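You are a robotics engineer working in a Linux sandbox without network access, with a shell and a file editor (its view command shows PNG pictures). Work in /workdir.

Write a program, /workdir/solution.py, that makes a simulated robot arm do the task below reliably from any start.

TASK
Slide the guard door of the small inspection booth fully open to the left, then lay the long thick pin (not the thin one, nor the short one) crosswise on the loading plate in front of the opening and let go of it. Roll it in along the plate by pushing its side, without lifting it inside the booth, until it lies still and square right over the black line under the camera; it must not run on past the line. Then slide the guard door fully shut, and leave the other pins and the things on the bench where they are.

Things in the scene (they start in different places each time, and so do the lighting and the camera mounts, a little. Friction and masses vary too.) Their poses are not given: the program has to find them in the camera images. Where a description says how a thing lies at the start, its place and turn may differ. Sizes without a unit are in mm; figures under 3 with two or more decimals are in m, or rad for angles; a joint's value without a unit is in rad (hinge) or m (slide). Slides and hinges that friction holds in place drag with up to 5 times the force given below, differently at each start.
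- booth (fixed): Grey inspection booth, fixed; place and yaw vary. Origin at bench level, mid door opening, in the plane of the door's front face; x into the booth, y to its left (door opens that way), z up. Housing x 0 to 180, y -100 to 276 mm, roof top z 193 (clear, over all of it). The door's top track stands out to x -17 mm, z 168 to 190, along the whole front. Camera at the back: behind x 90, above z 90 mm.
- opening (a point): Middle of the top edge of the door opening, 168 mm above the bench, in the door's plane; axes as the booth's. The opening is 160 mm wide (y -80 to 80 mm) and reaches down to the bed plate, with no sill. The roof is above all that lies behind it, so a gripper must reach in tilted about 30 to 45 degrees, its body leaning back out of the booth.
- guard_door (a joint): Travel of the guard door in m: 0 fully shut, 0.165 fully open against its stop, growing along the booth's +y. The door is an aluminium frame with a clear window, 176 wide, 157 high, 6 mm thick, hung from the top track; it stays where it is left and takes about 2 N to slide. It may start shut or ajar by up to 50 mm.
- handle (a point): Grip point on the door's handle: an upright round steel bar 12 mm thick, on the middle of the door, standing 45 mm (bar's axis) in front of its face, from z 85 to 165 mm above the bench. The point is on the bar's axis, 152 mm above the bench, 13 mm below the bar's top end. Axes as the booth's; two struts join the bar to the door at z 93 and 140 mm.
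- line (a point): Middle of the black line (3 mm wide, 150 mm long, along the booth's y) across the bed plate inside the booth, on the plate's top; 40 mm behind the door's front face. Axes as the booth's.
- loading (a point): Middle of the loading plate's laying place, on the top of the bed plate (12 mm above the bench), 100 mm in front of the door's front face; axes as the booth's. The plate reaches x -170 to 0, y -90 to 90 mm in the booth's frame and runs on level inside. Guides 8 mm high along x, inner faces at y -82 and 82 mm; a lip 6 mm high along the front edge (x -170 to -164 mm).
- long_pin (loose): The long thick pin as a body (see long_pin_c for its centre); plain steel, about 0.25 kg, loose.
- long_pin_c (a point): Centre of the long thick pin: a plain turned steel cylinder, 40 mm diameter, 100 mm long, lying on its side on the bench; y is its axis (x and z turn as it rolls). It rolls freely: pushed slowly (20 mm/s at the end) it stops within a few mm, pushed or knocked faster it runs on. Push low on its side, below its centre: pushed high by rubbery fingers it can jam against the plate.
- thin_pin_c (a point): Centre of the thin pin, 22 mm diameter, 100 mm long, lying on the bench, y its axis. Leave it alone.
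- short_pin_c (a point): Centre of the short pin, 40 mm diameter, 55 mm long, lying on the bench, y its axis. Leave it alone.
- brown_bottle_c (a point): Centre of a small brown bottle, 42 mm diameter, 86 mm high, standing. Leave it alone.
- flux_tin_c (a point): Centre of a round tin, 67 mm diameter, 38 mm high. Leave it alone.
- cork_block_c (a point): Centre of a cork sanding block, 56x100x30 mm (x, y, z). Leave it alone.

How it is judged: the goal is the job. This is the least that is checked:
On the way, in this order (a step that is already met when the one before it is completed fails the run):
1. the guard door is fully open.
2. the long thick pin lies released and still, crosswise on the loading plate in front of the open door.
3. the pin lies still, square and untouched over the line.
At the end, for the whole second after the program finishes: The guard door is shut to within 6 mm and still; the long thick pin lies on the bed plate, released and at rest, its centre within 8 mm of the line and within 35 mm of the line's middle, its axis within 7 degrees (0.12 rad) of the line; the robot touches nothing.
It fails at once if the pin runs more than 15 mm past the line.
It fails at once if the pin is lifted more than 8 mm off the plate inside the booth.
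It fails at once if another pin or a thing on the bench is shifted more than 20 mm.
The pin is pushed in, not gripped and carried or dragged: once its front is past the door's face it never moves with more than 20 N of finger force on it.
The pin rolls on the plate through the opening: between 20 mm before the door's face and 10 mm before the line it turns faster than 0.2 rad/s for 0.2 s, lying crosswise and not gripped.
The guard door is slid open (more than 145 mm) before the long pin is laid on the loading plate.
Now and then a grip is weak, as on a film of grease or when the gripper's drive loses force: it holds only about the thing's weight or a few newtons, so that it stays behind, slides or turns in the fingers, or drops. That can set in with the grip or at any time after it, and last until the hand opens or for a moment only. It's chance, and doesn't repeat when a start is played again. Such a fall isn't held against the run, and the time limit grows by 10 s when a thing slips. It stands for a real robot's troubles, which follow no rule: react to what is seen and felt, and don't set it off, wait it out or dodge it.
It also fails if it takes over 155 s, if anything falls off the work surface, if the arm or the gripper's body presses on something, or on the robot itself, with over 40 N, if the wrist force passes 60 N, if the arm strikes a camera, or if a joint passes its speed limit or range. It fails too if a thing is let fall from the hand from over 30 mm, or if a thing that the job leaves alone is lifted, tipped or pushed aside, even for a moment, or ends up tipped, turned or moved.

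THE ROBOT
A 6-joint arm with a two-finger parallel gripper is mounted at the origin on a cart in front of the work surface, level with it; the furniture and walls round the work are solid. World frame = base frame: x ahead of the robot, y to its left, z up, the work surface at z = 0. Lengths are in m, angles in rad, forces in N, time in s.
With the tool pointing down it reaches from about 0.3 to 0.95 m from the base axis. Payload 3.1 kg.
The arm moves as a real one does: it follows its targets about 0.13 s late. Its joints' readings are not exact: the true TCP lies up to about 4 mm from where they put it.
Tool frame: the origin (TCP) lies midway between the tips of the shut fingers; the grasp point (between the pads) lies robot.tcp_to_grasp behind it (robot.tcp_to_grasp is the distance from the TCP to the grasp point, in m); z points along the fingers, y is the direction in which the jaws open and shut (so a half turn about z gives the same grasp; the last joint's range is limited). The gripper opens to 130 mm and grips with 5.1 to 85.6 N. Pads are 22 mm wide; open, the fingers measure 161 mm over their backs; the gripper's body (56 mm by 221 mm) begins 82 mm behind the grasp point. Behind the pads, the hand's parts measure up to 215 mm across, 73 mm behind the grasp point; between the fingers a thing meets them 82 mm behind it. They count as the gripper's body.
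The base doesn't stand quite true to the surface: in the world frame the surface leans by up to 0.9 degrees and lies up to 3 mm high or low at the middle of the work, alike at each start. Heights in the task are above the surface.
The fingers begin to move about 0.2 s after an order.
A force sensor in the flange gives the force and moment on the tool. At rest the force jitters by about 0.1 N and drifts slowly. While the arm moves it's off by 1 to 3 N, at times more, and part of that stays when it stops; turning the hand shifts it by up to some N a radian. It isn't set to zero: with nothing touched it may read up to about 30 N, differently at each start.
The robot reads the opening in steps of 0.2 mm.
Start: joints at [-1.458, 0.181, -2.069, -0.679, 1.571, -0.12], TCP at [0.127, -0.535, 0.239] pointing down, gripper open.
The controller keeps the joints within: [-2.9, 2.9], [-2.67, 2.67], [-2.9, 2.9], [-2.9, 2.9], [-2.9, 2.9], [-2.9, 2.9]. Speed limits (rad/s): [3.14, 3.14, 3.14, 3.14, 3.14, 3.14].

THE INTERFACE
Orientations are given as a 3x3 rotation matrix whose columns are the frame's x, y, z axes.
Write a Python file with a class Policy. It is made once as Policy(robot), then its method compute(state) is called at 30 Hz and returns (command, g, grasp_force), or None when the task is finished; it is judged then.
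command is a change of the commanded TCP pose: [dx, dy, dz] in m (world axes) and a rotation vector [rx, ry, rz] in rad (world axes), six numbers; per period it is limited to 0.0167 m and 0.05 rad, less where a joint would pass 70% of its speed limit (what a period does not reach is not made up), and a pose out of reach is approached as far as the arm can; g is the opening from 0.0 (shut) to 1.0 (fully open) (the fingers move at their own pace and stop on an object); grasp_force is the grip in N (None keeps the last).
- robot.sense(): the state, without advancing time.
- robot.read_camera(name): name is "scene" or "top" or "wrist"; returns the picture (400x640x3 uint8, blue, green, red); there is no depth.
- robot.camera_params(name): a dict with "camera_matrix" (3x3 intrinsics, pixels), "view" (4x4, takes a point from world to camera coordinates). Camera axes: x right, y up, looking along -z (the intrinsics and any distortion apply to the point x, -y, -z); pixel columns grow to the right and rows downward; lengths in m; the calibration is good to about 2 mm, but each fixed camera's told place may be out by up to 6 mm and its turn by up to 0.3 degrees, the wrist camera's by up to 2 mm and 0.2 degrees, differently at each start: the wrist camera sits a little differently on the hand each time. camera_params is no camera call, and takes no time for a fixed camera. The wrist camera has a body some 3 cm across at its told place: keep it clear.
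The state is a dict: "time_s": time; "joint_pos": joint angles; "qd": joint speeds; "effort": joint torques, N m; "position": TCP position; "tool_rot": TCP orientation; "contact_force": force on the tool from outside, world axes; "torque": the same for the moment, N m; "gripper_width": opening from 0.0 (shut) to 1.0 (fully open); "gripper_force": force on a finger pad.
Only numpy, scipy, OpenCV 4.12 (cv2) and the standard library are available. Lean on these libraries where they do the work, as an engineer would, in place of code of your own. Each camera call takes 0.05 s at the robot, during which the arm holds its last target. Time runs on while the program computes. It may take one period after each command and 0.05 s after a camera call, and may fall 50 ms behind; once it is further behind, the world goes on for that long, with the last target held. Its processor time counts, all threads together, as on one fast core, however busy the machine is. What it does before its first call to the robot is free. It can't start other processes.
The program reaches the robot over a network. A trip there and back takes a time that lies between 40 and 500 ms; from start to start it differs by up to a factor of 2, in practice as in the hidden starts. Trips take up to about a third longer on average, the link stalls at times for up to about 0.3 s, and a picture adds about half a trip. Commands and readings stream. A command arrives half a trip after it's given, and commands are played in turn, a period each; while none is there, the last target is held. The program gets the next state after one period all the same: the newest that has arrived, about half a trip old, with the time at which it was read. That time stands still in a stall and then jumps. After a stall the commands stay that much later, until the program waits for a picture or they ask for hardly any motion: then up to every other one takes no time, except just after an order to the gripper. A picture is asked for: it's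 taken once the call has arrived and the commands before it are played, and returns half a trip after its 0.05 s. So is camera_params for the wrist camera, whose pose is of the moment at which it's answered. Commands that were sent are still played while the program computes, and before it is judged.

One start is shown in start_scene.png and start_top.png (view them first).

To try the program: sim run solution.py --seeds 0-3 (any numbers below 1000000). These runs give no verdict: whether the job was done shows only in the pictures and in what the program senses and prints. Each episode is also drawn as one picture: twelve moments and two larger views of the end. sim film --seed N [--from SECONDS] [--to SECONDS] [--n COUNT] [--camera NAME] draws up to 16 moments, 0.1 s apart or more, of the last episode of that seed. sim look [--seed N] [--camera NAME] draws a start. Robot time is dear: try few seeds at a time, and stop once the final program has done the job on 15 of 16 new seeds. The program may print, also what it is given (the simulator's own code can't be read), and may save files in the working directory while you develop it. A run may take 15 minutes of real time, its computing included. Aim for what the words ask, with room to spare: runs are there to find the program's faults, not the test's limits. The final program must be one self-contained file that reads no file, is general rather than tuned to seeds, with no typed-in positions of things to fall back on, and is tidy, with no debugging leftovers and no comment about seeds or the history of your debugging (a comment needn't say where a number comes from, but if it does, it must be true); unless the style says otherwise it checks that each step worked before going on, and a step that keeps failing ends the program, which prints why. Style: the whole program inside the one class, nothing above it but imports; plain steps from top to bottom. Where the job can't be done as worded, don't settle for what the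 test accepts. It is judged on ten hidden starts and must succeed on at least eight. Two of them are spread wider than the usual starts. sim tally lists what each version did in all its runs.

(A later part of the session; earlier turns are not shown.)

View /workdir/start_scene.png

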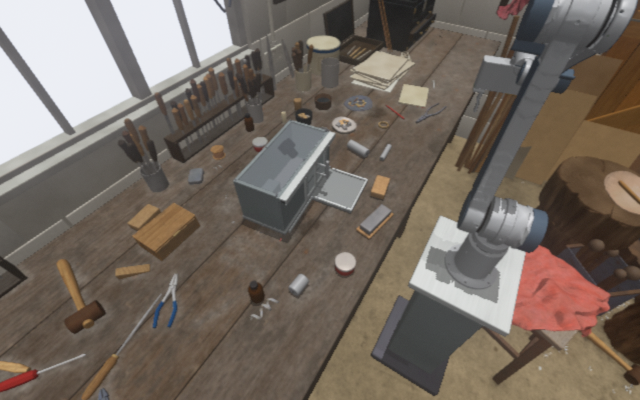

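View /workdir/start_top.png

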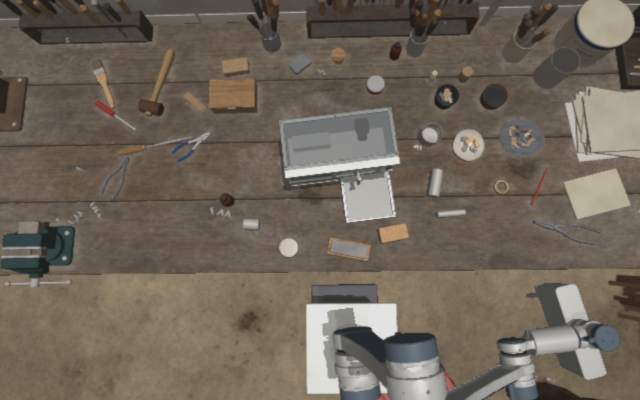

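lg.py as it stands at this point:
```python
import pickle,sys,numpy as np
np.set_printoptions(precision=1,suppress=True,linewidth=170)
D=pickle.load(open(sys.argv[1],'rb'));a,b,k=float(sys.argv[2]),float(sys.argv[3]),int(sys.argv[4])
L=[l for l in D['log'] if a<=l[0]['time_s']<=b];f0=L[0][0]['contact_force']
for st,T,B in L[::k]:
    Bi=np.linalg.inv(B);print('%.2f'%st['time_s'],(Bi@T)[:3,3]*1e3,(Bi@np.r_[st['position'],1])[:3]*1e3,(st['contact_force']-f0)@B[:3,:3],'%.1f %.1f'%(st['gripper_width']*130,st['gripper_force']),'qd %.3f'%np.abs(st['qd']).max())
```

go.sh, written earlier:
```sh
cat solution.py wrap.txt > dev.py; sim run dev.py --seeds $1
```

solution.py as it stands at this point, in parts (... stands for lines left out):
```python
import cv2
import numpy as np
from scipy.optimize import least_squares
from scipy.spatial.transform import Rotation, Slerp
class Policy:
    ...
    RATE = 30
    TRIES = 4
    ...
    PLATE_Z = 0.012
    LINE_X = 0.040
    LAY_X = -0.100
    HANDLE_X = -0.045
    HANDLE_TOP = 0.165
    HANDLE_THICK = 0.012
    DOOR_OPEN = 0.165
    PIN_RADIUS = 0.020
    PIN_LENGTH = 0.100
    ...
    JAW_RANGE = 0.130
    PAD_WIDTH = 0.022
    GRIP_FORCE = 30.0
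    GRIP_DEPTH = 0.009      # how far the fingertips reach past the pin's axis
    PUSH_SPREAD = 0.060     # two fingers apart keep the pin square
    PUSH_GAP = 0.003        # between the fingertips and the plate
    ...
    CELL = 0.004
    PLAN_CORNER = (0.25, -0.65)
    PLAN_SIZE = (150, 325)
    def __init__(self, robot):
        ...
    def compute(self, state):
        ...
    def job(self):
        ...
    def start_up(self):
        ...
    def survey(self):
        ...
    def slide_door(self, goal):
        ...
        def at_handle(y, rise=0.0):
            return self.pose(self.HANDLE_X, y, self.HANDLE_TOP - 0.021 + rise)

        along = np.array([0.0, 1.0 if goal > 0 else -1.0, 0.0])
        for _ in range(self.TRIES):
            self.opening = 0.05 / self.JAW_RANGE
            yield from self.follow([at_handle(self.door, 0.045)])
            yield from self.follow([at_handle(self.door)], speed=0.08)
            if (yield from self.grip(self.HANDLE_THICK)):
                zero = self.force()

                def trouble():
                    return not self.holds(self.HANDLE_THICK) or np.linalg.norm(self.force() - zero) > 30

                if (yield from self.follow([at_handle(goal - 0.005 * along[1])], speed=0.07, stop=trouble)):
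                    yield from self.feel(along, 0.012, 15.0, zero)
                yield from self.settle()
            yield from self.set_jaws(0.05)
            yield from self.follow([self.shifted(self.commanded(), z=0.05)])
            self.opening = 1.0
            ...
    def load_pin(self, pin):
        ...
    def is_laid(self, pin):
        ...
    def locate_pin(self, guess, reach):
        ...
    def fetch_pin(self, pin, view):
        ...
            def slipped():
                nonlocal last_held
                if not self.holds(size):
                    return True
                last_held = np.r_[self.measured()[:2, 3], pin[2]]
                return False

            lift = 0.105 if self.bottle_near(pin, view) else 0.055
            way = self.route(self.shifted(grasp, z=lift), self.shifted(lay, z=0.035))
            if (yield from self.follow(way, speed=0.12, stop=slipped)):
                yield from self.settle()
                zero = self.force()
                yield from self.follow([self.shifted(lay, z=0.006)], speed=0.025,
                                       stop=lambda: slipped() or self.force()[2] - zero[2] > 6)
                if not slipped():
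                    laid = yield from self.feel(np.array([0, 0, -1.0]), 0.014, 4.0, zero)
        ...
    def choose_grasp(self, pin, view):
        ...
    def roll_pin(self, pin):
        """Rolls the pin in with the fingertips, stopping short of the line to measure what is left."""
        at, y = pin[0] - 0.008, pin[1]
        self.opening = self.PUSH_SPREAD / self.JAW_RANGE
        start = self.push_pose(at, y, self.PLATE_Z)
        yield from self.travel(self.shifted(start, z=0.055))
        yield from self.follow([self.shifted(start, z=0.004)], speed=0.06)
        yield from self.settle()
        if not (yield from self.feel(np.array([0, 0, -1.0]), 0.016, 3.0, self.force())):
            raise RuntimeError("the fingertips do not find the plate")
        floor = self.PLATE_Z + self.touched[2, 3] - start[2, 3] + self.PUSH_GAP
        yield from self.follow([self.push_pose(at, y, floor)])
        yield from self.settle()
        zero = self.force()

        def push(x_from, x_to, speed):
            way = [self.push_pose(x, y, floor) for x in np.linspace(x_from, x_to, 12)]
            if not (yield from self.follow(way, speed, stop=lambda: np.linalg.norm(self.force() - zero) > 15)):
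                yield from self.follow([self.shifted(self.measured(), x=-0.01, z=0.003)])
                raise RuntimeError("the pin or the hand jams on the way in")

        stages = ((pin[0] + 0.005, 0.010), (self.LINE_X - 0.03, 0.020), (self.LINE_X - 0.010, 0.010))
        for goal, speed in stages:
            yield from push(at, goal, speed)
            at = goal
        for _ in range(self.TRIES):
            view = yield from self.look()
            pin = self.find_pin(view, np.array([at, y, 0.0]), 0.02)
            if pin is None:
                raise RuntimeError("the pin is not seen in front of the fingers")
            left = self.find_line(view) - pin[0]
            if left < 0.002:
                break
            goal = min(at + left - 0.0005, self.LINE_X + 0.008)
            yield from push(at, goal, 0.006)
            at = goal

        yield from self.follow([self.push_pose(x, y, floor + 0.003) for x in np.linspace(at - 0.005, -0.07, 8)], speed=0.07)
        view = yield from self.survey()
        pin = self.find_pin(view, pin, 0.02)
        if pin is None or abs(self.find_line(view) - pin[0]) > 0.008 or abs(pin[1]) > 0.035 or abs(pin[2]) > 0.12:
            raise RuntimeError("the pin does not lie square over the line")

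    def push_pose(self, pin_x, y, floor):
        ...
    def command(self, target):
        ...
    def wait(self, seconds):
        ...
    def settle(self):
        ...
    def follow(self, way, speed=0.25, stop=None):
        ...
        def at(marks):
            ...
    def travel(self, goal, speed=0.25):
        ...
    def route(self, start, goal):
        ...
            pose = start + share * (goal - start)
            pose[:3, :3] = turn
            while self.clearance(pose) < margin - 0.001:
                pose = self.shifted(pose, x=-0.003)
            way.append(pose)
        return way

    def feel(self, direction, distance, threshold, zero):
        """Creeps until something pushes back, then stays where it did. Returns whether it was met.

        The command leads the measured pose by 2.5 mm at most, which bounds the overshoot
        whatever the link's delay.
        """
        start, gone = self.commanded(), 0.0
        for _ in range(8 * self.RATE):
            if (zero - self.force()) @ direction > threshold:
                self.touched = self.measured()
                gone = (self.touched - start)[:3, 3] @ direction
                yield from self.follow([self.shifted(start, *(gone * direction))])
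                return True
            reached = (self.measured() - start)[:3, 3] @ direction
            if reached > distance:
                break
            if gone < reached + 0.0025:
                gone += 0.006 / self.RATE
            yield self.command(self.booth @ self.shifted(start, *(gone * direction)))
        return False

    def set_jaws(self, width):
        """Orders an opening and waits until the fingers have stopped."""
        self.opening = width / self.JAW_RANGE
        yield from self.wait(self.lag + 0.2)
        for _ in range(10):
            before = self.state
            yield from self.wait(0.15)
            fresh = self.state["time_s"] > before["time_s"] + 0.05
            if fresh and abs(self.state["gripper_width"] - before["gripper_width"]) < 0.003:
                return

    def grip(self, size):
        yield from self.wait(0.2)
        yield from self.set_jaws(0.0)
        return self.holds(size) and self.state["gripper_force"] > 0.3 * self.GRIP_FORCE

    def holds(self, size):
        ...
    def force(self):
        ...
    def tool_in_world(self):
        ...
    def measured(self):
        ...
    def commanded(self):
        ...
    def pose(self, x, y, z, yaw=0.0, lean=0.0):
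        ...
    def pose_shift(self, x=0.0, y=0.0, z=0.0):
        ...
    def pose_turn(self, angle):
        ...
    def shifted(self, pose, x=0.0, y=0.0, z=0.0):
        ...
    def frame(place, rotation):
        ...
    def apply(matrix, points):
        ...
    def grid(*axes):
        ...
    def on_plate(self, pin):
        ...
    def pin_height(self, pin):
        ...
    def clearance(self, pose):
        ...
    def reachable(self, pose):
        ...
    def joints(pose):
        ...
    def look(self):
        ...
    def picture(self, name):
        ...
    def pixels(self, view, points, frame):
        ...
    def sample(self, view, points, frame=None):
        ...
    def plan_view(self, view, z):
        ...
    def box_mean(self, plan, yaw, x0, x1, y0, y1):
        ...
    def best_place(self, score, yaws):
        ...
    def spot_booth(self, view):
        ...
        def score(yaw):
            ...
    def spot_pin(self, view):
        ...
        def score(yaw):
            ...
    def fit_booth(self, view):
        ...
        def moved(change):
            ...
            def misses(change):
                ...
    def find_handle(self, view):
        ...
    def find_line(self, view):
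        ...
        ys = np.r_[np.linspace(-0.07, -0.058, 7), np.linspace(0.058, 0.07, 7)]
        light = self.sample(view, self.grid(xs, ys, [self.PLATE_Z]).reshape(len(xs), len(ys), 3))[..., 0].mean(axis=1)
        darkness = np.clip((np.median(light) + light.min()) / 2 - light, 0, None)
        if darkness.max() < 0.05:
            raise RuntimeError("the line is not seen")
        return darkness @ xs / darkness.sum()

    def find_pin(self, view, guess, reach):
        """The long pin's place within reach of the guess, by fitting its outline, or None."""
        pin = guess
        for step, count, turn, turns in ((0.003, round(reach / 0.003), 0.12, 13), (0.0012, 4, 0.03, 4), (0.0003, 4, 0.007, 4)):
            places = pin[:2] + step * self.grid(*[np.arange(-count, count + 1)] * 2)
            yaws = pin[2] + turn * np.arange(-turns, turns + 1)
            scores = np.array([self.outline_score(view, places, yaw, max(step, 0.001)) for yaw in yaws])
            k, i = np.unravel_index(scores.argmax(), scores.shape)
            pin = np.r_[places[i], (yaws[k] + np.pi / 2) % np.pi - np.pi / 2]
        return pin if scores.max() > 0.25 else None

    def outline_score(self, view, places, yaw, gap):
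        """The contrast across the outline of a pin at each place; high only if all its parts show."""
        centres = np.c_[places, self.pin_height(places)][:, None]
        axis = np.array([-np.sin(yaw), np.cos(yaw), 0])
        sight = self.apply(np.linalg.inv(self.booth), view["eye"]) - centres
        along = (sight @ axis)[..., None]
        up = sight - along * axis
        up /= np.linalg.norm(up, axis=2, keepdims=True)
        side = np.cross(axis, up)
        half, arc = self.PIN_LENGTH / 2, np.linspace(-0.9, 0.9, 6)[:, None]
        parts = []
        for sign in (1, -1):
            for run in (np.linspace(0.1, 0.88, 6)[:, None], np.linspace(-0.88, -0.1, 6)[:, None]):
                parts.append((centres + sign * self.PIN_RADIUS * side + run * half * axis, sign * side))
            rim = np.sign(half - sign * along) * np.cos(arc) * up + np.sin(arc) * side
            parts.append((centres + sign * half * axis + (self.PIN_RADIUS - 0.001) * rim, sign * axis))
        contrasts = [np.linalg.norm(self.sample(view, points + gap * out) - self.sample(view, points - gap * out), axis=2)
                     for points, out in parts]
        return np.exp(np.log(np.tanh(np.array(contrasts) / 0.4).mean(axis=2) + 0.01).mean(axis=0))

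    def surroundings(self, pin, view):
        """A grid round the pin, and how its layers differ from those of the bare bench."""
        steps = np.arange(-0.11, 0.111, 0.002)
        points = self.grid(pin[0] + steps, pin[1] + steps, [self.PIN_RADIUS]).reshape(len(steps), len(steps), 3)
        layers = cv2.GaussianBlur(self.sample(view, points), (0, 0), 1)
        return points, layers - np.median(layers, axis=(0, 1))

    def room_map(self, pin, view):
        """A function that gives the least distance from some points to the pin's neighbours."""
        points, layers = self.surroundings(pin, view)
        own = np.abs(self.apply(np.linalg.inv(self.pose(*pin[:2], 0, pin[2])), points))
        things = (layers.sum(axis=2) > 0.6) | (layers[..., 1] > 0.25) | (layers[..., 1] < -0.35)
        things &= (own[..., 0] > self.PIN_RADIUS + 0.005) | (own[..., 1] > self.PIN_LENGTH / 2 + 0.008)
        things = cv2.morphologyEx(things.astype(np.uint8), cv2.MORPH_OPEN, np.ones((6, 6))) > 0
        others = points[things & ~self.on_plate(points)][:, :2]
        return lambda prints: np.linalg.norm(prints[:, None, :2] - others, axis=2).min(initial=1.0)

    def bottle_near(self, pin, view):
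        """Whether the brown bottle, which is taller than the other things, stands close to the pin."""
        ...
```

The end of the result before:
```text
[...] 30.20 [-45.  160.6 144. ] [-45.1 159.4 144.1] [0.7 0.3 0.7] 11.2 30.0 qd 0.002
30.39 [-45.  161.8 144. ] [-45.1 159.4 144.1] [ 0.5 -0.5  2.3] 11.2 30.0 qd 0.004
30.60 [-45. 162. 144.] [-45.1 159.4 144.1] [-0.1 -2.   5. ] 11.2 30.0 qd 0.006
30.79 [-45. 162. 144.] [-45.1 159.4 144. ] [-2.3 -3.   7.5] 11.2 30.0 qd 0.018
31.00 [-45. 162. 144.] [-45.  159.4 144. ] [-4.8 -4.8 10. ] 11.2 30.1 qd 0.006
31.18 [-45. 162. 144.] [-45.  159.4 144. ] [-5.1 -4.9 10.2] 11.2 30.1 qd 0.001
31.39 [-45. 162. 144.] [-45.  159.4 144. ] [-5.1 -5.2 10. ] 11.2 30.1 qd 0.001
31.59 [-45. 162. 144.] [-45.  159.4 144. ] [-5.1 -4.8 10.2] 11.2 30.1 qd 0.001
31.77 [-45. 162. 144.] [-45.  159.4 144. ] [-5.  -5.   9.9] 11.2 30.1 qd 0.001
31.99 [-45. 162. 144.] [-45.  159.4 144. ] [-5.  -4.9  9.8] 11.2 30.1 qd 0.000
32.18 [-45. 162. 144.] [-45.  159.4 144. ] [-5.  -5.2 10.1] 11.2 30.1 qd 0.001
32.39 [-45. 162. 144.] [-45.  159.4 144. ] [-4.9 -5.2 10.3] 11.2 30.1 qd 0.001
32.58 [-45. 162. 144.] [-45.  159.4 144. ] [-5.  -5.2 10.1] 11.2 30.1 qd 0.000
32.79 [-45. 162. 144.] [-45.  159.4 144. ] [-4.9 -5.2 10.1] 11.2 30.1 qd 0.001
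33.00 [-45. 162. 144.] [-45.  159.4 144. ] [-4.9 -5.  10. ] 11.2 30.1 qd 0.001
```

```bash
cd /workdir; python3 - <<'E'
s=open('solution.py').read()
a=s.index("    def feel("); b=s.index("    def set_jaws")
s=s[:a]+'''    def feel(self, direction, distance, threshold, zero):
        """Creeps until something pushes back, then eases off to where it did. Returns whether it was met.

        The speed suits the link's delay, so that the command overshoots by about 3 mm.
        """
        def met():
            return (zero - self.force()) @ direction > threshold

        start = self.commanded()
        speed = min(0.012, 0.003 / self.lag)
        if (yield from self.follow([self.shifted(start, *(distance * direction))], speed, stop=met)):
            yield from self.settle()
        if not met():
            return False
        self.touched = self.measured()
        yield from self.follow([self.shifted(start, *((self.touched - start)[:3, 3] @ direction * direction))])
        return True

'''+s[b:]
s=s.replace("at_handle(goal - 0.005 * along[1])","at_handle(goal - 0.002 * along[1])").replace("self.feel(along, 0.012, 15.0, zero)","self.feel(along, 0.018, 15.0, zero)")
open('solution.py','w').write(s)
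E
sh go.sh 11
```

```text
seed 11: ran (59.78 s, 2.47 s of it while the program computed)
  peaks (forces smoothed over 0.04 s; joint_speed as a share of its limit): {'wrist_N': 46.9, 'joint_speed': 0.34}
  printed:
    6.8 booth (array([647.9,  24. ,  -1.8]), array([  3.5,   5.1, -85.9]))
    6.8 door 7.6
    10.2 grip True 11.2 mm 30.0 N
    15.7 feel True [-45.  166.7 144.2] peak 25.3
    20.5 booth (array([647.9,  24. ,  -1.8]), array([  3.5,   5.1, -85.9]))
    20.5 door 164.8
    23.5 pin (array([-270.3,  205.4,   84.1]), '0.86')
    23.5 grasp 0.1 clear 0.111 lean 0 bottle False
    26.8 grip True 99.6 mm 30.0 N
    34.3 feel True [-99.6  -0.2  24.2] peak 31.6
    39.3 booth (array([647.9,  24. ,  -1.8]), array([  3.5,   5.1, -85.9]))
    39.3 door 165.6
    39.3 pin (array([-114.6,   -0.4,   -0.1]), '0.42')
    39.3 grasp 0.1 clear 0.016 lean 0 bottle False
    42.9 grip True 99.6 mm 30.0 N
    48.5 feel True [-99.6  -0.1  23.1] peak 33.1
    53.5 booth (array([647.9,  24. ,  -1.8]), array([  3.5,   5.1, -85.9]))
    53.5 door 165.6
    53.5 pin None
    Stopped: the top camera does not see the long pin
    57.7 d/r_27173.pkl lag 0.42
seed 11 drawn, picture: /workdir/pics/film_4_11.png
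1 run
```

```bash
cd /workdir; python3 lg.py d/r_27173.pkl 13 17 4;  python3 lg.py d/r_27173.pkl 31.5 37 3; cat > pics.py <<'E'
import pickle,sys,numpy as np,cv2
D=pickle.load(open(sys.argv[1],'rb'));ids=[int(a) for a in sys.argv[2:]] or range(len(D['pics']))
ims=[D['pics'][i][1] for i in ids]
if len(ims)%2: ims.append(ims[0]*0)
ims=[cv2.resize(i[:290,120:520],None,fx=2.2,fy=2.2,interpolation=cv2.INTER_CUBIC) for i in ims]
cv2.imwrite('m.png',np.vstack([np.hstack(ims[i:i+2]) for i in range(0,len(ims),2)]))
E
python3 pics.py d/r_27173.pkl 2 4 5 6
```

View /workdir/m.png

```text
13.01 [-45. 163. 144.] [-45.1 141.2 144.2] [0. 0. 0.] 11.2 30.0 qd 0.106
13.14 [-45.  163.2 144. ] [-45.1 150.5 144.3] [ 1.2 -0.2 -1.3] 11.2 30.1 qd 0.096
13.25 [-45.  163.8 144. ] [-45.1 156.3 144.3] [ 0.2  0.1 -0.9] 11.2 30.0 qd 0.059
13.39 [-45.  164.7 144. ] [-45.1 159.9 144.3] [ 1.3  0.2 -1.4] 11.2 30.0 qd 0.016
13.53 [-45.  165.6 144. ] [-45.1 160.5 144.3] [ 1.3  0.2 -1.4] 11.2 30.0 qd 0.002
13.66 [-45.  166.6 144. ] [-45.1 160.6 144.3] [ 1.3 -0.1 -1.3] 11.2 30.0 qd 0.003
13.80 [-45.  167.5 144. ] [-45.1 161.1 144.3] [ 0.9  0.2 -1.5] 11.2 30.0 qd 0.007
13.94 [-45.  168.4 144. ] [-45.2 161.9 144.3] [ 1.1  0.2 -1.6] 11.2 30.0 qd 0.010
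14.07 [-45.  169.4 144. ] [-45.2 162.8 144.3] [ 1.2 -0.  -1. ] 11.2 30.0 qd 0.010
14.20 [-45.  170.3 144. ] [-45.2 163.7 144.3] [ 1.2  0.  -0.6] 11.2 30.0 qd 0.010
14.34 [-45.  171.3 144. ] [-45.2 164.7 144.3] [ 0.7  0.7 -0.8] 11.2 30.0 qd 0.011
14.46 [-45.  172.2 144. ] [-45.2 165.4 144.3] [ 1.  -0.2 -0.4] 11.2 30.0 qd 0.009
14.59 [-45.  173.2 144. ] [-45.2 166.4 144.3] [ 1.1 -0.2 -0.4] 11.2 30.0 qd 0.011
14.72 [-45.  174.1 144. ] [-45.1 166.7 144.3] [-1.7 -2.4  2.7] 11.2 30.1 qd 0.009
14.87 [-45.  175.1 144. ] [-45.1 166.6 144.3] [-5.1 -3.4  5.1] 11.2 30.1 qd 0.010
15.00 [-45. 176. 144.] [-45.1 166.7 144.2] [-7.7 -6.4  7.3] 11.2 30.1 qd 0.010
15.13 [-45. 177. 144.] [-45.  166.7 144.2] [-9.3 -8.9  9.3] 11.2 30.0 qd 0.015
15.28 [-45.  176.5 144. ] [-45.  166.7 144.1] [-11.  -11.2  10.6] 11.2 30.0 qd 0.010
15.41 [-45.  173.1 144. ] [-44.9 166.7 144.1] [-13.6 -14.   13.2] 11.2 30.0 qd 0.010
15.54 [-45.  168.4 144. ] [-44.9 166.8 144.1] [-15.7 -16.4  14.8] 11.2 30.0 qd 0.010
15.68 [-45.  166.7 144. ] [-44.8 166.8 144. ] [-17.3 -18.9  16.7] 11.2 30.0 qd 0.009
15.80 [-45.  166.7 144. ] [-44.8 166.8 144. ] [-17.5 -19.1  17. ] 11.2 30.0 qd 0.000
15.94 [-45.  166.7 144. ] [-44.8 166.8 144. ] [-14.  -15.   11.9] 11.2 30.0 qd 0.054
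16.07 [-45.  166.7 144. ] [-44.6 166.6 144. ] [-9.  -4.2  9. ] 11.2 29.9 qd 0.044
16.21 [-45.  166.7 144. ] [-44.6 166.6 144.1] [-0.6 -0.1  2.9] 11.2 29.9 qd 0.022
16.31 [-45.  166.7 144. ] [-44.6 166.6 144.1] [-0.4  0.9  2.8] 11.2 29.9 qd 0.004
16.48 [-45.  166.7 144. ] [-44.6 166.6 144.1] [-0.5  0.7  2.5] 11.2 29.9 qd 0.001
16.61 [-45.  166.7 144. ] [-44.6 166.6 144.1] [-0.4  0.6  2.9] 11.2 29.9 qd 0.000
16.74 [-45.  166.7 144. ] [-44.6 166.6 144.1] [-0.2  0.9  2.8] 11.2 29.9 qd 0.001
16.86 [-45.  166.7 144. ] [-44.6 166.6 144.1] [-0.4  0.9  2.8] 11.2 29.9 qd 0.001
31.52 [-100.     0.    38.9] [-99.1   0.2  53.7] [0. 0. 0.] 99.6 30.0 qd 0.080
31.62 [-100.     0.    36.5] [-98.8   0.2  51.5] [ 0.9 -0.6 -0.2] 99.6 30.0 qd 0.079
31.72 [-100.    0.   34.] [-99.2   0.1  49. ] [0.9 0.4 0.3] 99.6 30.0 qd 0.079
31.81 [-100.     0.    31.7] [-99.5   0.   46.6] [ 1.4 -0.5 -0.6] 99.6 30.0 qd 0.075
31.92 [-100.    0.   30.] [-99.7  -0.   44. ] [ 0.5 -0.6 -0.2] 99.6 30.0 qd 0.076
32.02 [-100.     0.    29.2] [-99.8  -0.1  41.3] [ 0.7  0.7 -0.5] 99.6 30.0 qd 0.077
32.13 [-100.    0.   29.] [-99.9  -0.1  38.7] [ 0.6 -1.1 -0.1] 99.6 30.0 qd 0.069
32.22 [-100.    0.   29.] [-99.9  -0.1  36.9] [ 0.2 -0.3 -0.5] 99.6 30.0 qd 0.073
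32.30 [-100.     0.    28.9] [-99.9  -0.1  34.8] [-0.3 -0.6 -0.3] 99.6 30.0 qd 0.073
32.42 [-100.     0.    28.7] [-100.    -0.1   31.9] [ 0.1 -1.  -1. ] 99.6 30.0 qd 0.061
32.52 [-100.     0.    28.2] [-100.    -0.2   30.2] [ 0.3 -0.1 -0.7] 99.6 30.0 qd 0.038
32.63 [-100.     0.    27.6] [-100.    -0.1   29.3] [ 0.3 -0.3  0.1] 99.6 30.0 qd 0.016
32.73 [-100.     0.    26.9] [-99.9  -0.2  29.1] [ 0.3 -0.3  0. ] 99.6 30.0 qd 0.005
32.83 [-100.     0.    26.2] [-99.9  -0.2  29. ] [ 0.5 -0.1  0.2] 99.6 30.0 qd 0.002
32.91 [-100.     0.    25.4] [-99.9  -0.2  29. ] [ 0.4 -0.1  0.1] 99.6 30.0 qd 0.003
33.03 [-100.     0.    24.7] [-99.9  -0.2  28.7] [ 0.3 -0.2 -0. ] 99.6 30.0 qd 0.012
33.13 [-100.    0.   24.] [-99.9  -0.2  28.1] [ 0.1 -0.3 -0.1] 99.6 30.0 qd 0.019
33.21 [-100.     0.    23.3] [-99.9  -0.2  27.6] [-0.3  0.4  0. ] 99.6 30.0 qd 0.021
33.33 [-100.     0.    22.6] [-99.9  -0.2  26.8] [-0.1 -0.7 -0.6] 99.6 30.0 qd 0.021
33.42 [-100.     0.    21.9] [-100.    -0.2   26.1] [ 0.4 -0.6 -0.3] 99.6 30.0 qd 0.021
33.51 [-100.     0.    21.2] [-100.    -0.2   25.5] [ 0.6 -0.3 -0.8] 99.6 30.0 qd 0.021
33.62 [-100.     0.    20.5] [-100.    -0.2   24.8] [ 0.7 -0.4 -0.5] 99.6 30.0 qd 0.021
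33.73 [-100.     0.    19.7] [-99.8  -0.2  24.2] [-1.  -0.8  1.7] 99.6 30.0 qd 0.166
33.83 [-100.     0.    19.8] [-99.3  -0.1  24.1] [-4.3 -2.5  9.9] 99.6 30.0 qd 0.031
33.91 [-100.     0.    20.7] [-98.9   0.   24.1] [-4.5 -2.6 13.1] 99.6 30.0 qd 0.030
34.02 [-100.     0.    22.2] [-98.7   0.   24. ] [-10.2  -3.4  22.4] 99.6 30.0 qd 0.031
34.12 [-100.     0.    23.6] [-98.2   0.2  24. ] [-10.3  -4.   25.1] 99.6 30.0 qd 0.033
34.22 [-100.     0.    24.2] [-97.8   0.2  23.9] [-11.6  -3.3  28.7] 99.6 30.0 qd 0.033
34.33 [-100.     0.    24.2] [-97.5   0.2  23.8] [-13.9  -3.2  31.7] 99.6 30.0 qd 0.001
34.43 [-100.     0.    24.2] [-97.5   0.2  23.8] [-14.   -3.3  31.7] 99.6 30.0 qd 0.000
34.53 [-100.     0.    24.2] [-97.5   0.2  23.9] [-6.5 -2.2 20.6] 99.6 30.0 qd 0.030
34.62 [-100.     0.    24.2] [-97.8   0.2  24. ] [3.7 0.6 7.1] 99.6 30.0 qd 0.047
34.72 [-100.     0.    24.2] [-98.6   0.1  24. ] [2.7 0.2 5.2] 99.6 30.0 qd 0.043
34.83 [-100.     0.    24.2] [-99.3   0.1  24. ] [3.4 0.2 6.1] 99.6 30.0 qd 0.026
34.91 [-100.     0.    24.2] [-99.6   0.   24. ] [ 3.1 -0.1  6.1] 99.6 30.0 qd 0.018
35.03 [-100.     0.    24.2] [-99.9   0.1  24. ] [3.  0.3 6. ] 99.6 30.0 qd 0.009
35.13 [-100.     0.    24.2] [-100.1    0.    24. ] [2.4 0.4 6.3] 99.6 30.0 qd 0.022
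35.20 [-100.     0.    24.2] [-100.2    0.1   24. ] [1.9 0.3 6.8] 99.6 30.0 qd 0.021
35.33 [-100.     0.    24.2] [-100.3    0.1   24. ] [1.8 0.1 6.7] 99.6 30.0 qd 0.011
35.41 [-100.     0.    24.2] [-100.3    0.1   24. ] [1.7 0.3 6.5] 99.6 30.0 qd 0.006
35.53 [-100.     0.    24.2] [-100.3    0.1   24. ] [1.8 0.  6.7] 99.6 30.0 qd 0.001
35.62 [-100.     0.    24.2] [-100.5   -0.    23.9] [1.3 0.2 3. ] 100.7 0.0 qd 0.054
35.73 [-100.     0.    24.2] [-101.2   -0.3   23.3] [-0.5  0.4  1.3] 112.4 0.0 qd 0.065
35.83 [-100.     0.    24.2] [-101.2    0.6   23.4] [ 0.5 -0.4  2.2] 113.9 0.0 qd 0.022
35.93 [-100.     0.    24.2] [-101.2    0.6   23.4] [ 0.5 -0.4  2.3] 113.9 0.0 qd 0.003
36.03 [-100.     0.    24.2] [-101.2    0.6   23.4] [ 0.3 -1.   2.1] 114.1 0.0 qd 0.003
36.12 [-100.    0.   25.] [-101.2    0.6   23.4] [ 0.3 -1.   1.9] 114.1 0.0 qd 0.003
36.21 [-100.     0.    28.7] [-101.     0.6   23.5] [ 0.5 -1.1  1.7] 114.1 0.0 qd 0.002
36.31 [-100.     0.    36.5] [-100.9    0.6   23.5] [ 0.2 -0.8  1.6] 114.1 0.0 qd 0.001
36.42 [-100.     0.    47.3] [-100.9    0.6   23.6] [ 0.1 -0.8  1.5] 114.1 0.0 qd 0.001
36.52 [-100.     0.    58.5] [-100.9    0.6   23.6] [ 0.3 -0.7  1.7] 114.1 0.0 qd 0.001
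36.61 [-100.     0.    67.5] [-100.9    0.7   23.6] [ 0.  -0.8  1.4] 114.1 0.0 qd 0.002
36.71 [-100.     0.    72.6] [-100.9    0.6   24.4] [-0.2 -1.1  1.2] 114.1 0.0 qd 0.053
36.83 [-100.     0.    74.1] [-100.7    0.7   29.4] [ 0.9 -1.8  0. ] 114.1 0.0 qd 0.184
36.90 [-100.     0.    74.2] [-100.6    0.7   34.4] [-0.1 -0.8  0.4] 114.1 0.0 qd 0.255
```

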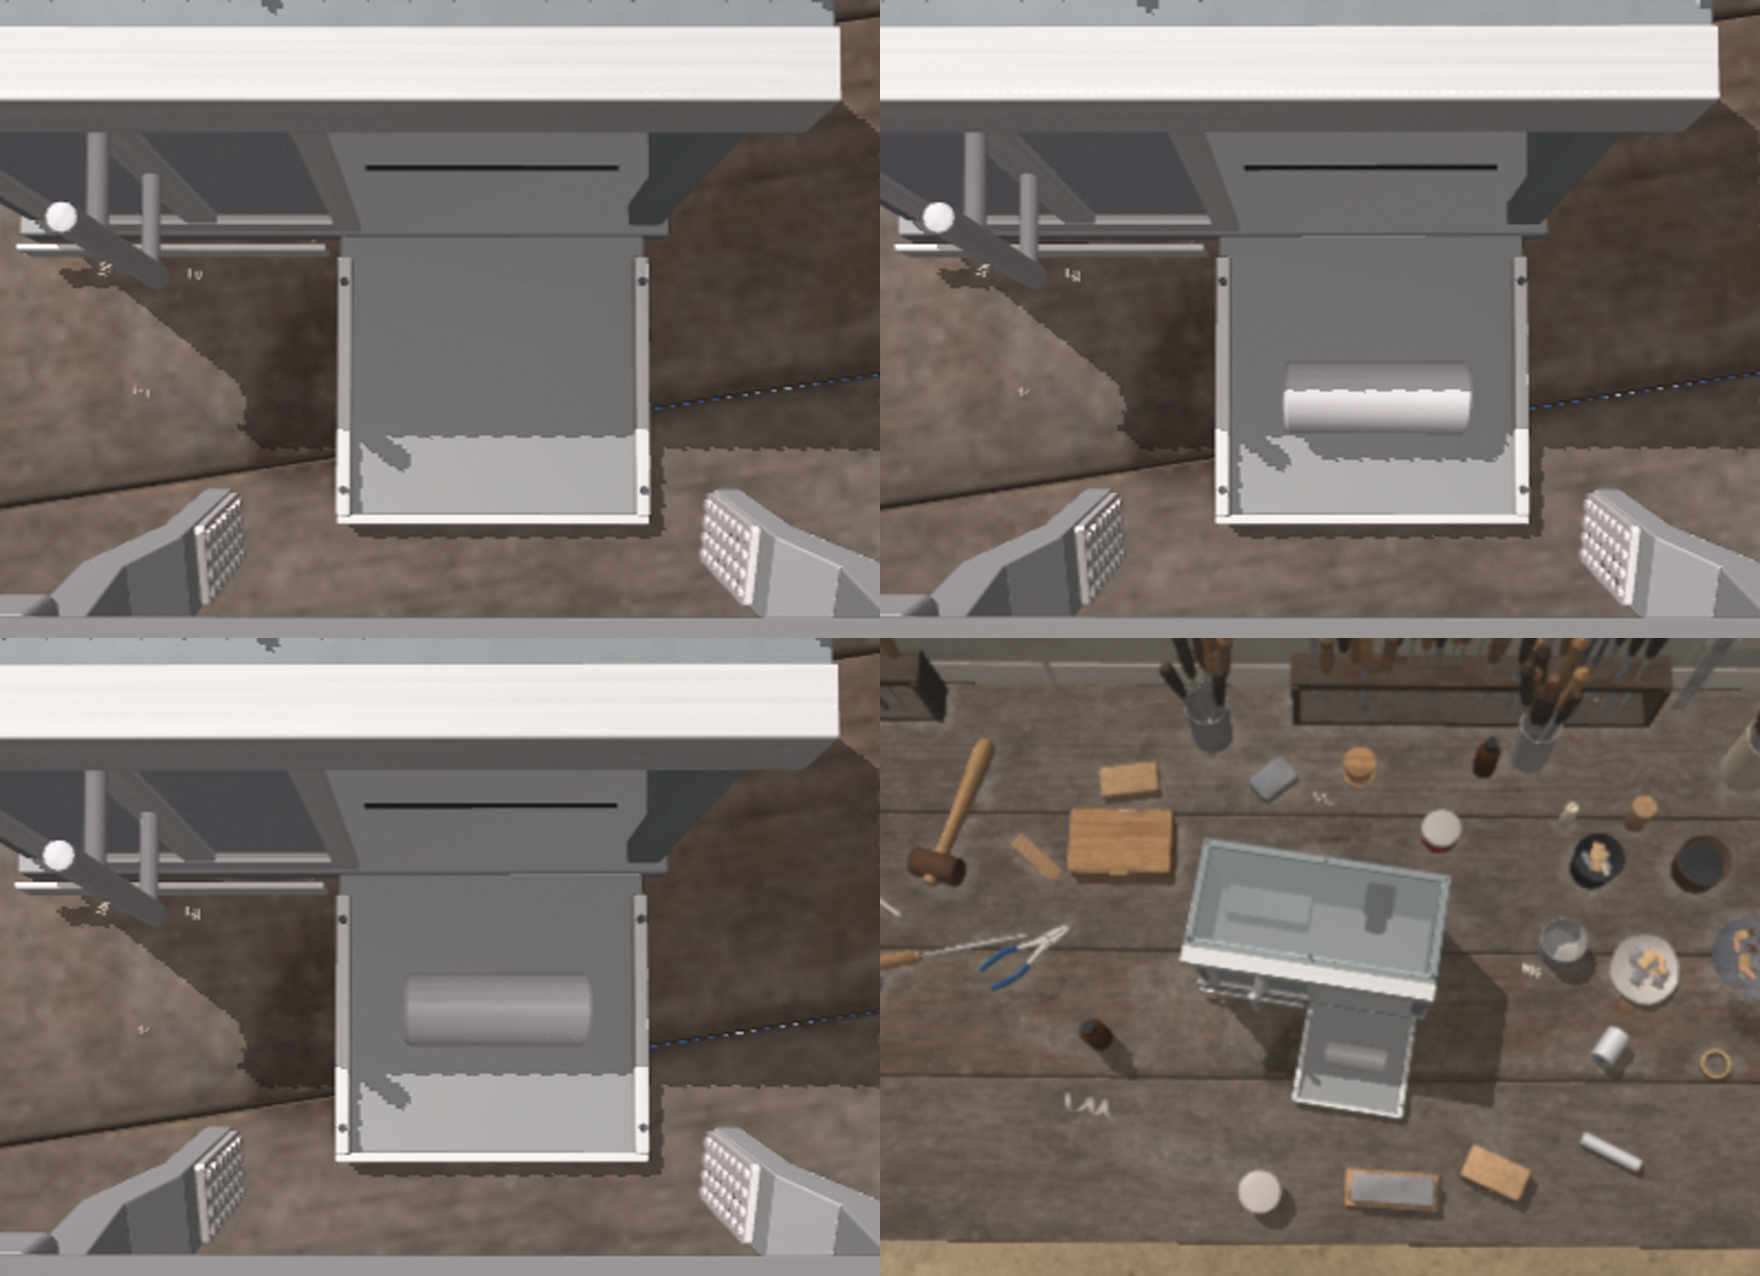

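```bash
cd /workdir; python3 - <<'E'
s=open('solution.py').read()
s=s.replace("""        return np.exp(np.log(np.tanh(np.array(contrasts) / 0.4).mean(axis=2) + 0.01).mean(axis=0))""",
"""        grain = np.where(self.on_plate(places), 0.05, 0.25)[:, None]       # the plate is plainer than the wood
        return np.exp(np.log((contrasts / (contrasts + grain)).mean(axis=2) + 0.01).mean(axis=0))""")
s=s.replace("""        contrasts = [np.linalg.norm(self.sample(view, points + gap * out) - self.sample(view, points - gap * out), axis=2)
                     for points, out in parts]""","""        contrasts = np.linalg.norm([self.sample(view, points + gap * out) - self.sample(view, points - gap * out)
                                    for points, out in parts], axis=3)""")
open('solution.py','w').write(s)
E
cat > rp.py <<'E'
import numpy as np,pickle,cv2,sys
from solution import Policy
np.set_printoptions(precision=2,suppress=True,linewidth=150)
def load(f):
    D=pickle.load(open(f,'rb'))
    class R:
        def camera_params(s,n): return D['top']
        def sense(s): return s.st
        def read_camera(s,n): return s.im
    r=R();p=Policy(r);p.wrist_mount=D['mount'];p.wrist_lens=D['lens']
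    def view(i):
        n,r.im,r.st,p.booth=D['pics'][i]; return p.picture(n)
    return D,p,view
E
cat > t.py <<'E'
from rp import *
import solution
src=open('solution.py').read().replace("scores.max() > 0.25","True"); exec(src,solution.__dict__); import rp; rp.Policy=solution.Policy
D,p,view=load('d/r_27173.pkl')
for i,g in((2,(-.1,0,0)),(4,(-.1,0,0)),(5,(-.1,0,0)),(3,(-.27,.2,0)),(3,(-.2,.3,0))):
    v=view(i)
    for reach in(.03,.15):
        q=p.find_pin(v,np.array(g,float),reach);print(i,reach,q*[1e3,1e3,57.3],p.outline_score(v,q[None,:2],q[2],.001))
    if i in(4,5):
        xs=np.arange(-.13,-.08,.002)
        for gap in(.003,.001):print(p.outline_score(v,np.c_[xs,0*xs],0,gap))
E
python3 t.py
```

```text
2 0.03 [-100.6   33.     1.6] [0.31]
2 0.15 [-135.1    89.7   -39.94] [0.57]
4 0.03 [-114.4    0.     0. ] [0.68]
4 0.15 [-114.4    0.     0. ] [0.68]
[0.3  0.33 0.34 0.34 0.33 0.33 0.59 0.75 0.77 0.76 0.63 0.43 0.45 0.55 0.73 0.69 0.66 0.68 0.48 0.45 0.42 0.38 0.38 0.37 0.38]
[0.26 0.26 0.24 0.27 0.25 0.25 0.22 0.57 0.67 0.44 0.32 0.31 0.32 0.37 0.43 0.63 0.52 0.4  0.38 0.37 0.32 0.28 0.28 0.27 0.25]
5 0.03 [-85.6  -1.2   0. ] [0.63]
5 0.15 [-85.6  -1.2   0. ] [0.63]
[0.16 0.25 0.26 0.26 0.26 0.26 0.31 0.32 0.28 0.29 0.32 0.28 0.4  0.53 0.59 0.68 0.64 0.45 0.37 0.39 0.46 0.71 0.71 0.61 0.6 ]
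[0.13 0.1  0.21 0.21 0.19 0.19 0.23 0.2  0.19 0.2  0.17 0.18 0.21 0.27 0.43 0.5  0.32 0.18 0.24 0.24 0.32 0.33 0.59 0.42 0.4 ]
3 0.03 [-270.6   205.7    84.23] [0.68]
3 0.15 [-270.6   205.7    84.23] [0.68]
3 0.03 [-189.8  285.     8.6] [0.18]
3 0.15 [-270.5   205.5    83.83] [0.68]
```

```bash
cd /workdir; cat > t.py <<'E'
from rp import *
D,p,view=load('d/r_27173.pkl')
rows=[]
for i in(4,5):
    im=cv2.GaussianBlur(D['pics'][i][1][120:250,260:430].astype(np.float32)+10,(0,0),.8);l=np.log(im)
    rows.append(np.hstack([(l[...,0]-4.2)*200,128+1500*(l[...,0]-l[...,2]),128+1500*(l[...,1]-(l[...,0]+l[...,2])/2)]))
    print(D['pics'][i][1][145:215:2,345].tolist())
cv2.imwrite('m.png',cv2.resize(np.vstack(rows).clip(0,255).astype(np.uint8),None,fx=3,fy=3))
E
python3 t.py
```

View /workdir/m.png

```text
[[111, 110, 112], [109, 109, 110], [109, 108, 110], [111, 110, 113], [111, 110, 113], [111, 111, 113], [110, 111, 113], [110, 110, 112], [110, 110, 111], [111, 111, 113], [110, 109, 115], [122, 122, 127], [131, 131, 136], [134, 134, 139], [143, 141, 147], [141, 142, 147], [214, 214, 220], [233, 233, 237], [224, 224, 229], [212, 212, 220], [200, 201, 208], [189, 189, 196], [175, 175, 182], [153, 153, 159], [129, 130, 135], [107, 106, 110], [110, 111, 113], [112, 112, 114], [112, 112, 114], [112, 112, 114], [111, 111, 113], [112, 112, 115], [167, 168, 171], [171, 171, 175], [171, 171, 176]]
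[[111, 110, 112], [112, 111, 113], [112, 111, 112], [112, 110, 113], [111, 111, 115], [124, 124, 128], [135, 134, 140], [137, 137, 142], [145, 145, 150], [144, 143, 149], [152, 151, 157], [159, 158, 164], [153, 153, 158], [145, 144, 150], [141, 140, 146], [139, 137, 143], [135, 134, 139], [127, 126, 132], [118, 118, 123], [105, 105, 109], [102, 102, 105], [112, 113, 114], [113, 113, 115], [112, 112, 114], [113, 113, 115], [114, 113, 115], [112, 112, 114], [169, 170, 173], [173, 174, 177], [173, 173, 177], [172, 172, 176], [173, 172, 177], [172, 172, 176], [173, 173, 177], [172, 172, 176]]
```

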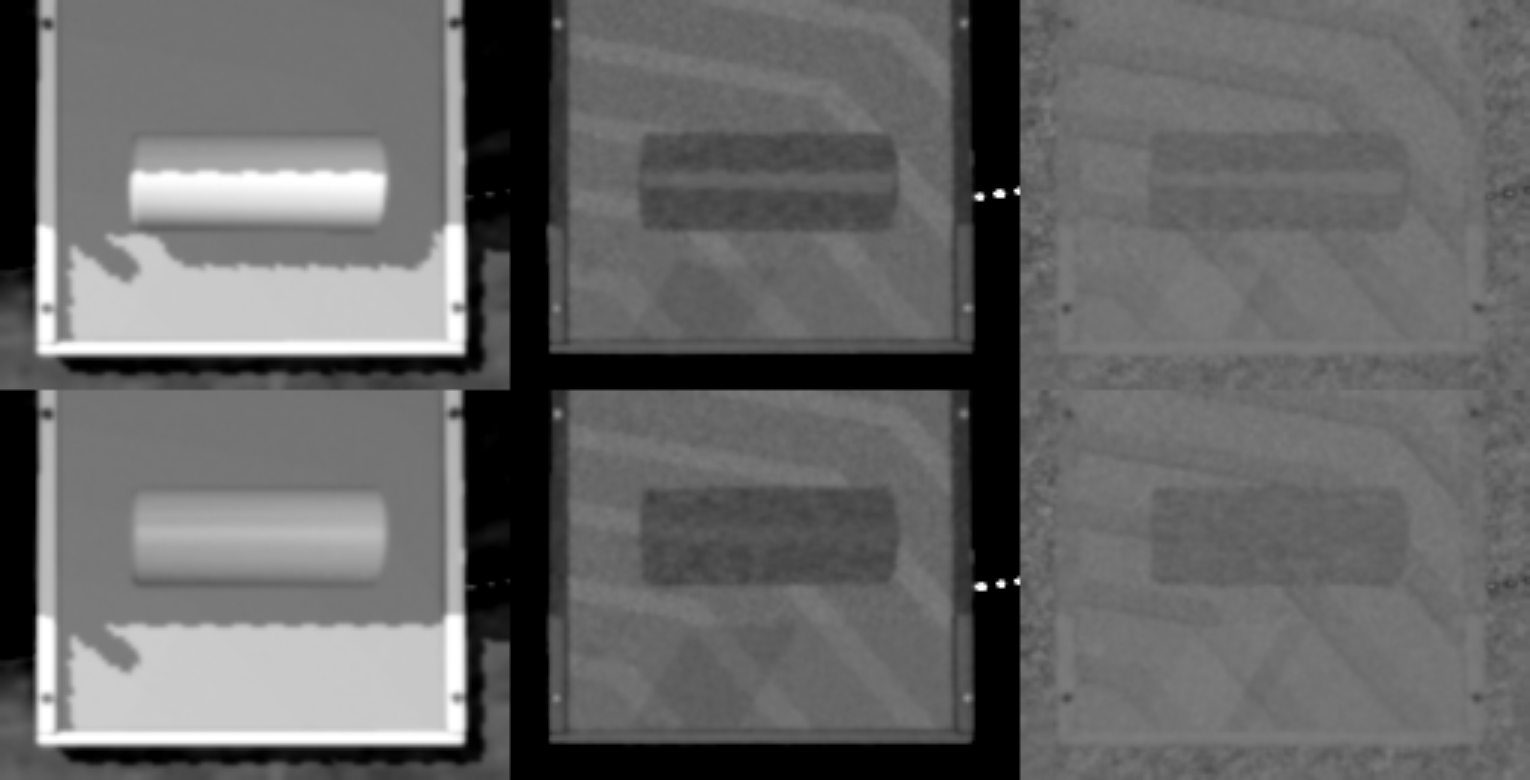

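```bash
cd /workdir; python3 - <<'E'
s=open('solution.py').read()
a=s.index("    def outline_score("); b=s.index("    def surroundings")
s=s[:a]+'''    def outline_score(self, view, places, yaw, gap):
        """How well a pin at each place explains the picture, from 0 to 1.

        Every piece of its outline has to show contrast, and so has the shading of its round
        side, which shadows on a flat surface lack.
        """
        centres = np.c_[places, self.pin_height(places)][:, None]
        axis = np.array([-np.sin(yaw), np.cos(yaw), 0])
        sight = self.apply(np.linalg.inv(self.booth), view["eye"]) - centres
        along = (sight @ axis)[..., None]
        up = sight - along * axis
        up /= np.linalg.norm(up, axis=2, keepdims=True)
        side = np.cross(axis, up)
        half, run = self.PIN_LENGTH / 2, np.linspace(0.12, 0.88, 4)[:, None]
        pieces = []                                                     # points, step across them, weight
        for sign in (1, -1):
            for end in (1, -1):
                pieces.append((sign * self.PIN_RADIUS * side + end * run * half * axis, gap * side, 1.0))
            for arc in (-1.0, -0.5, 0.0, 0.5):
                rim = np.sign(half - sign * along) * np.cos(arc + run / 2) * up + np.sin(arc + run / 2) * side
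                pieces.append((sign * half * axis + (self.PIN_RADIUS - 0.001) * rim, gap * axis, 0.5))
            for out in (0.006, 0.013):
                pieces.append((sign * out * side + (2 * run - 1) * half * axis, 0.003 * side, 0.5))
        logs = []
        for points, step, _ in pieces:
            points = centres + points
            change = (self.sample(view, points + step) - self.sample(view, points - step)).mean(axis=1)
            plain = (np.abs(points[..., 1]) < 0.079) & (points[..., 0] > -0.161)        # bare plate, free of grain
            plain = plain.all(axis=1)
            contrast = np.hypot(change[:, 0], change[:, 1] * np.where(plain, 3, 1))
            logs.append(np.log(contrast / (contrast + np.where(plain, 0.06, 0.2)) + 0.02))
        return np.exp(np.average(logs, axis=0, weights=[piece[2] for piece in pieces]))

'''+s[b:]
s=s.replace("speed = min(0.012, 0.003 / self.lag)","speed = min(0.008, 0.0018 / self.lag)").replace("overshoots by about 3 mm","overshoots by only 2 or 3 mm")
old=s[s.index("            if (yield from self.grip(self.HANDLE_THICK)):"):s.index("            yield from self.set_jaws(0.05)")]
s=s.replace(old,'''            yield from self.settle()
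            zero = self.force()

            def trouble():
                return not self.holds(self.HANDLE_THICK) or np.linalg.norm(self.force() - zero) > 40

            if (yield from self.grip(self.HANDLE_THICK)):
                if (yield from self.follow([at_handle(goal)], speed=0.07, stop=trouble)):
                    drag = (zero - self.force()) @ along if abs(goal - self.door) > 0.06 else 10.0
                    yield from self.feel(along, 0.016, drag + 4, zero)
                yield from self.settle()
''')
s=s.replace("""        yield from self.wait(0.2)
        yield from self.set_jaws(0.0)""","""        yield from self.wait(0.1)
        yield from self.set_jaws(0.0)""")
s=s.replace("self.shifted(lay, z=0.006)","self.shifted(lay, z=0.005)").replace("0.014, 4.0, zero","0.012, 2.0, zero")
s=s.replace("0.016, 3.0, self.force()","0.014, 2.0, self.force()")
open('solution.py','w').write(s)
E
cat > t.py <<'E'
from rp import *
import solution,time
src=open('solution.py').read().replace("scores.max() > 0.25","True"); exec(src,solution.__dict__); import rp; rp.Policy=solution.Policy
D,p,view=load('d/r_27173.pkl')
for i,g in((2,(-.1,0,0)),(4,(-.1,0,0)),(5,(-.1,0,0)),(3,(-.27,.2,0)),(3,(-.2,.3,0))):
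    v=view(i)
    for reach in(.03,.15):
        t=time.process_time();q=p.find_pin(v,np.array(g,float),reach);print(i,reach,q*[1e3,1e3,57.3],p.outline_score(v,q[None,:2],q[2],.001),round(time.process_time()-t,2))
    if i in(4,5):
        xs=np.arange(-.13,-.08,.002)
        for gap in(.003,.001):print(p.outline_score(v,np.c_[xs,0*xs],0,gap))
E
python3 t.py; cp d/r_27173.pkl d/keep11.pkl
```

```text
2 0.03 [-100.3    27.     -6.47] [0.37] 0.15
2 0.15 [51.5  41.1  19.31] [0.42] 2.41
4 0.03 [-99.7  -0.6  -0.8] [0.71] 0.13
4 0.15 [-99.7  -0.6  -0.8] [0.71] 2.34
[0.36 0.41 0.42 0.48 0.41 0.38 0.61 0.67 0.74 0.7  0.66 0.56 0.47 0.64 0.79 0.79 0.77 0.75 0.58 0.52 0.5  0.47 0.41 0.44 0.42]
[0.28 0.33 0.35 0.31 0.32 0.35 0.28 0.53 0.58 0.51 0.4  0.39 0.36 0.41 0.57 0.7  0.66 0.44 0.4  0.47 0.39 0.33 0.26 0.33 0.27]
5 0.03 [-85.3  -0.9   0.4] [0.65] 0.13
5 0.15 [-85.3  -0.9   0.4] [0.65] 2.35
[0.23 0.26 0.22 0.23 0.2  0.24 0.32 0.25 0.33 0.38 0.36 0.35 0.39 0.46 0.51 0.56 0.55 0.41 0.47 0.46 0.5  0.7  0.73 0.72 0.71]
[0.17 0.16 0.22 0.22 0.2  0.2  0.25 0.25 0.26 0.28 0.24 0.26 0.29 0.26 0.37 0.42 0.33 0.22 0.33 0.31 0.4  0.41 0.61 0.59 0.49]
3 0.03 [-270.3   206.     84.63] [0.61] 0.14
3 0.15 [-270.3   206.     84.63] [0.61] 2.39
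3 0.03 [-173.6   276.     43.78] [0.19] 0.14
3 0.15 [-270.5   206.1    84.63] [0.61] 2.37
```

```bash
cd /workdir; python3 - <<'E'
s=open('solution.py').read()
a=s.index("    def find_pin("); b=s.index("    def outline_score")
s=s[:a]+'''    def find_pin(self, view, guess, reach):
        """The long pin's place within reach of the guess, by fitting its outline, or None."""
        def search(about, step, count, turn, turns):
            places = about[:2] + step * self.grid(*[np.arange(-count, count + 1)] * 2)
            yaws = about[2] + turn * np.arange(-turns, turns + 1)
            scores = np.array([self.outline_score(view, places, yaw, max(step, 0.0012)) for yaw in yaws])
            return np.c_[places, yaws[scores.argmax(axis=0)]], scores.max(axis=0)

        rough, rough_scores = search(guess, 0.003, round(reach / 0.003), 0.12, 13)
        best, best_score = None, 0.45
        for _ in range(3):
            pin = rough[rough_scores.argmax()]
            rough_scores[np.linalg.norm(rough[:, :2] - pin[:2], axis=1) < 0.008] = 0
            for step, turn in ((0.0012, 0.03), (0.0003, 0.008)):
                pins, scores = search(pin, step, 4, turn, 3)
                pin = pins[scores.argmax()]
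            if scores.max() > best_score:
                best, best_score = np.r_[pin[:2], (pin[2] + np.pi / 2) % np.pi - np.pi / 2], scores.max()
        return best

'''+s[b:]
open('solution.py','w').write(s)
E
sh go.sh 11
```

```text
seed 11: ran (81.92 s, 5.12 s of it while the program computed)
  peaks (forces smoothed over 0.04 s; joint_speed as a share of its limit): {'wrist_N': 34.89, 'joint_speed': 0.34}
  printed:
    6.9 booth (array([648. ,  24. ,  -1.8]), array([  3.4,   5.2, -86. ]))
    6.9 door 7.6
    10.8 grip True 11.2 mm 30.0 N
    16.4 feel True [-45.2 166.6 144.2] peak 15.3
    21.3 booth (array([648. ,  24. ,  -1.8]), array([  3.4,   5.2, -86. ]))
    21.3 door 164.8
    24.3 pin (array([-270.3,  206. ,   84.5]), '0.61')
    24.3 grasp 0.1 clear 0.111 lean 0 bottle False
    27.6 grip True 99.6 mm 30.0 N
    The pin slipped in the fingers: looking for it.
    33.9 pin (array([-269. ,  206.8,   84.5]), '0.58')
    33.9 grasp 0.1 clear 0.110 lean 0 bottle False
    39.8 grip True 99.6 mm 30.0 N
    48.0 feel True [-99.8   0.   22.8] peak 5.8
    52.9 booth (array([648. ,  24. ,  -1.8]), array([  3.4,   5.2, -86. ]))
    52.9 door 165.6
    52.9 pin (array([-100.1,   -0.7,    0.3]), '0.73')
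    59.4 feel True [-136.3   -0.8   15.1] peak 17.9
    71.9 pin (array([27.9, -1.3, -0.9]), '0.63')
    71.9 line 37.2
    75.3 pin (array([37. , -1.3, -0.5]), '0.69')
    75.3 line 37.1
    80.1 booth (array([647.8,  24. ,  -2.2]), array([  1.7,   6.4, -86.5]))
    80.1 door 165.2
    80.1 pin (array([39.7, -1. , 11.2]), '0.57')
    80.1 line 40.3
    Stopped: the pin does not lie square over the line
    80.1 d/r_27173.pkl lag 0.42
seed 11 drawn, picture: /workdir/pics/film_5_11.png
1 run
```

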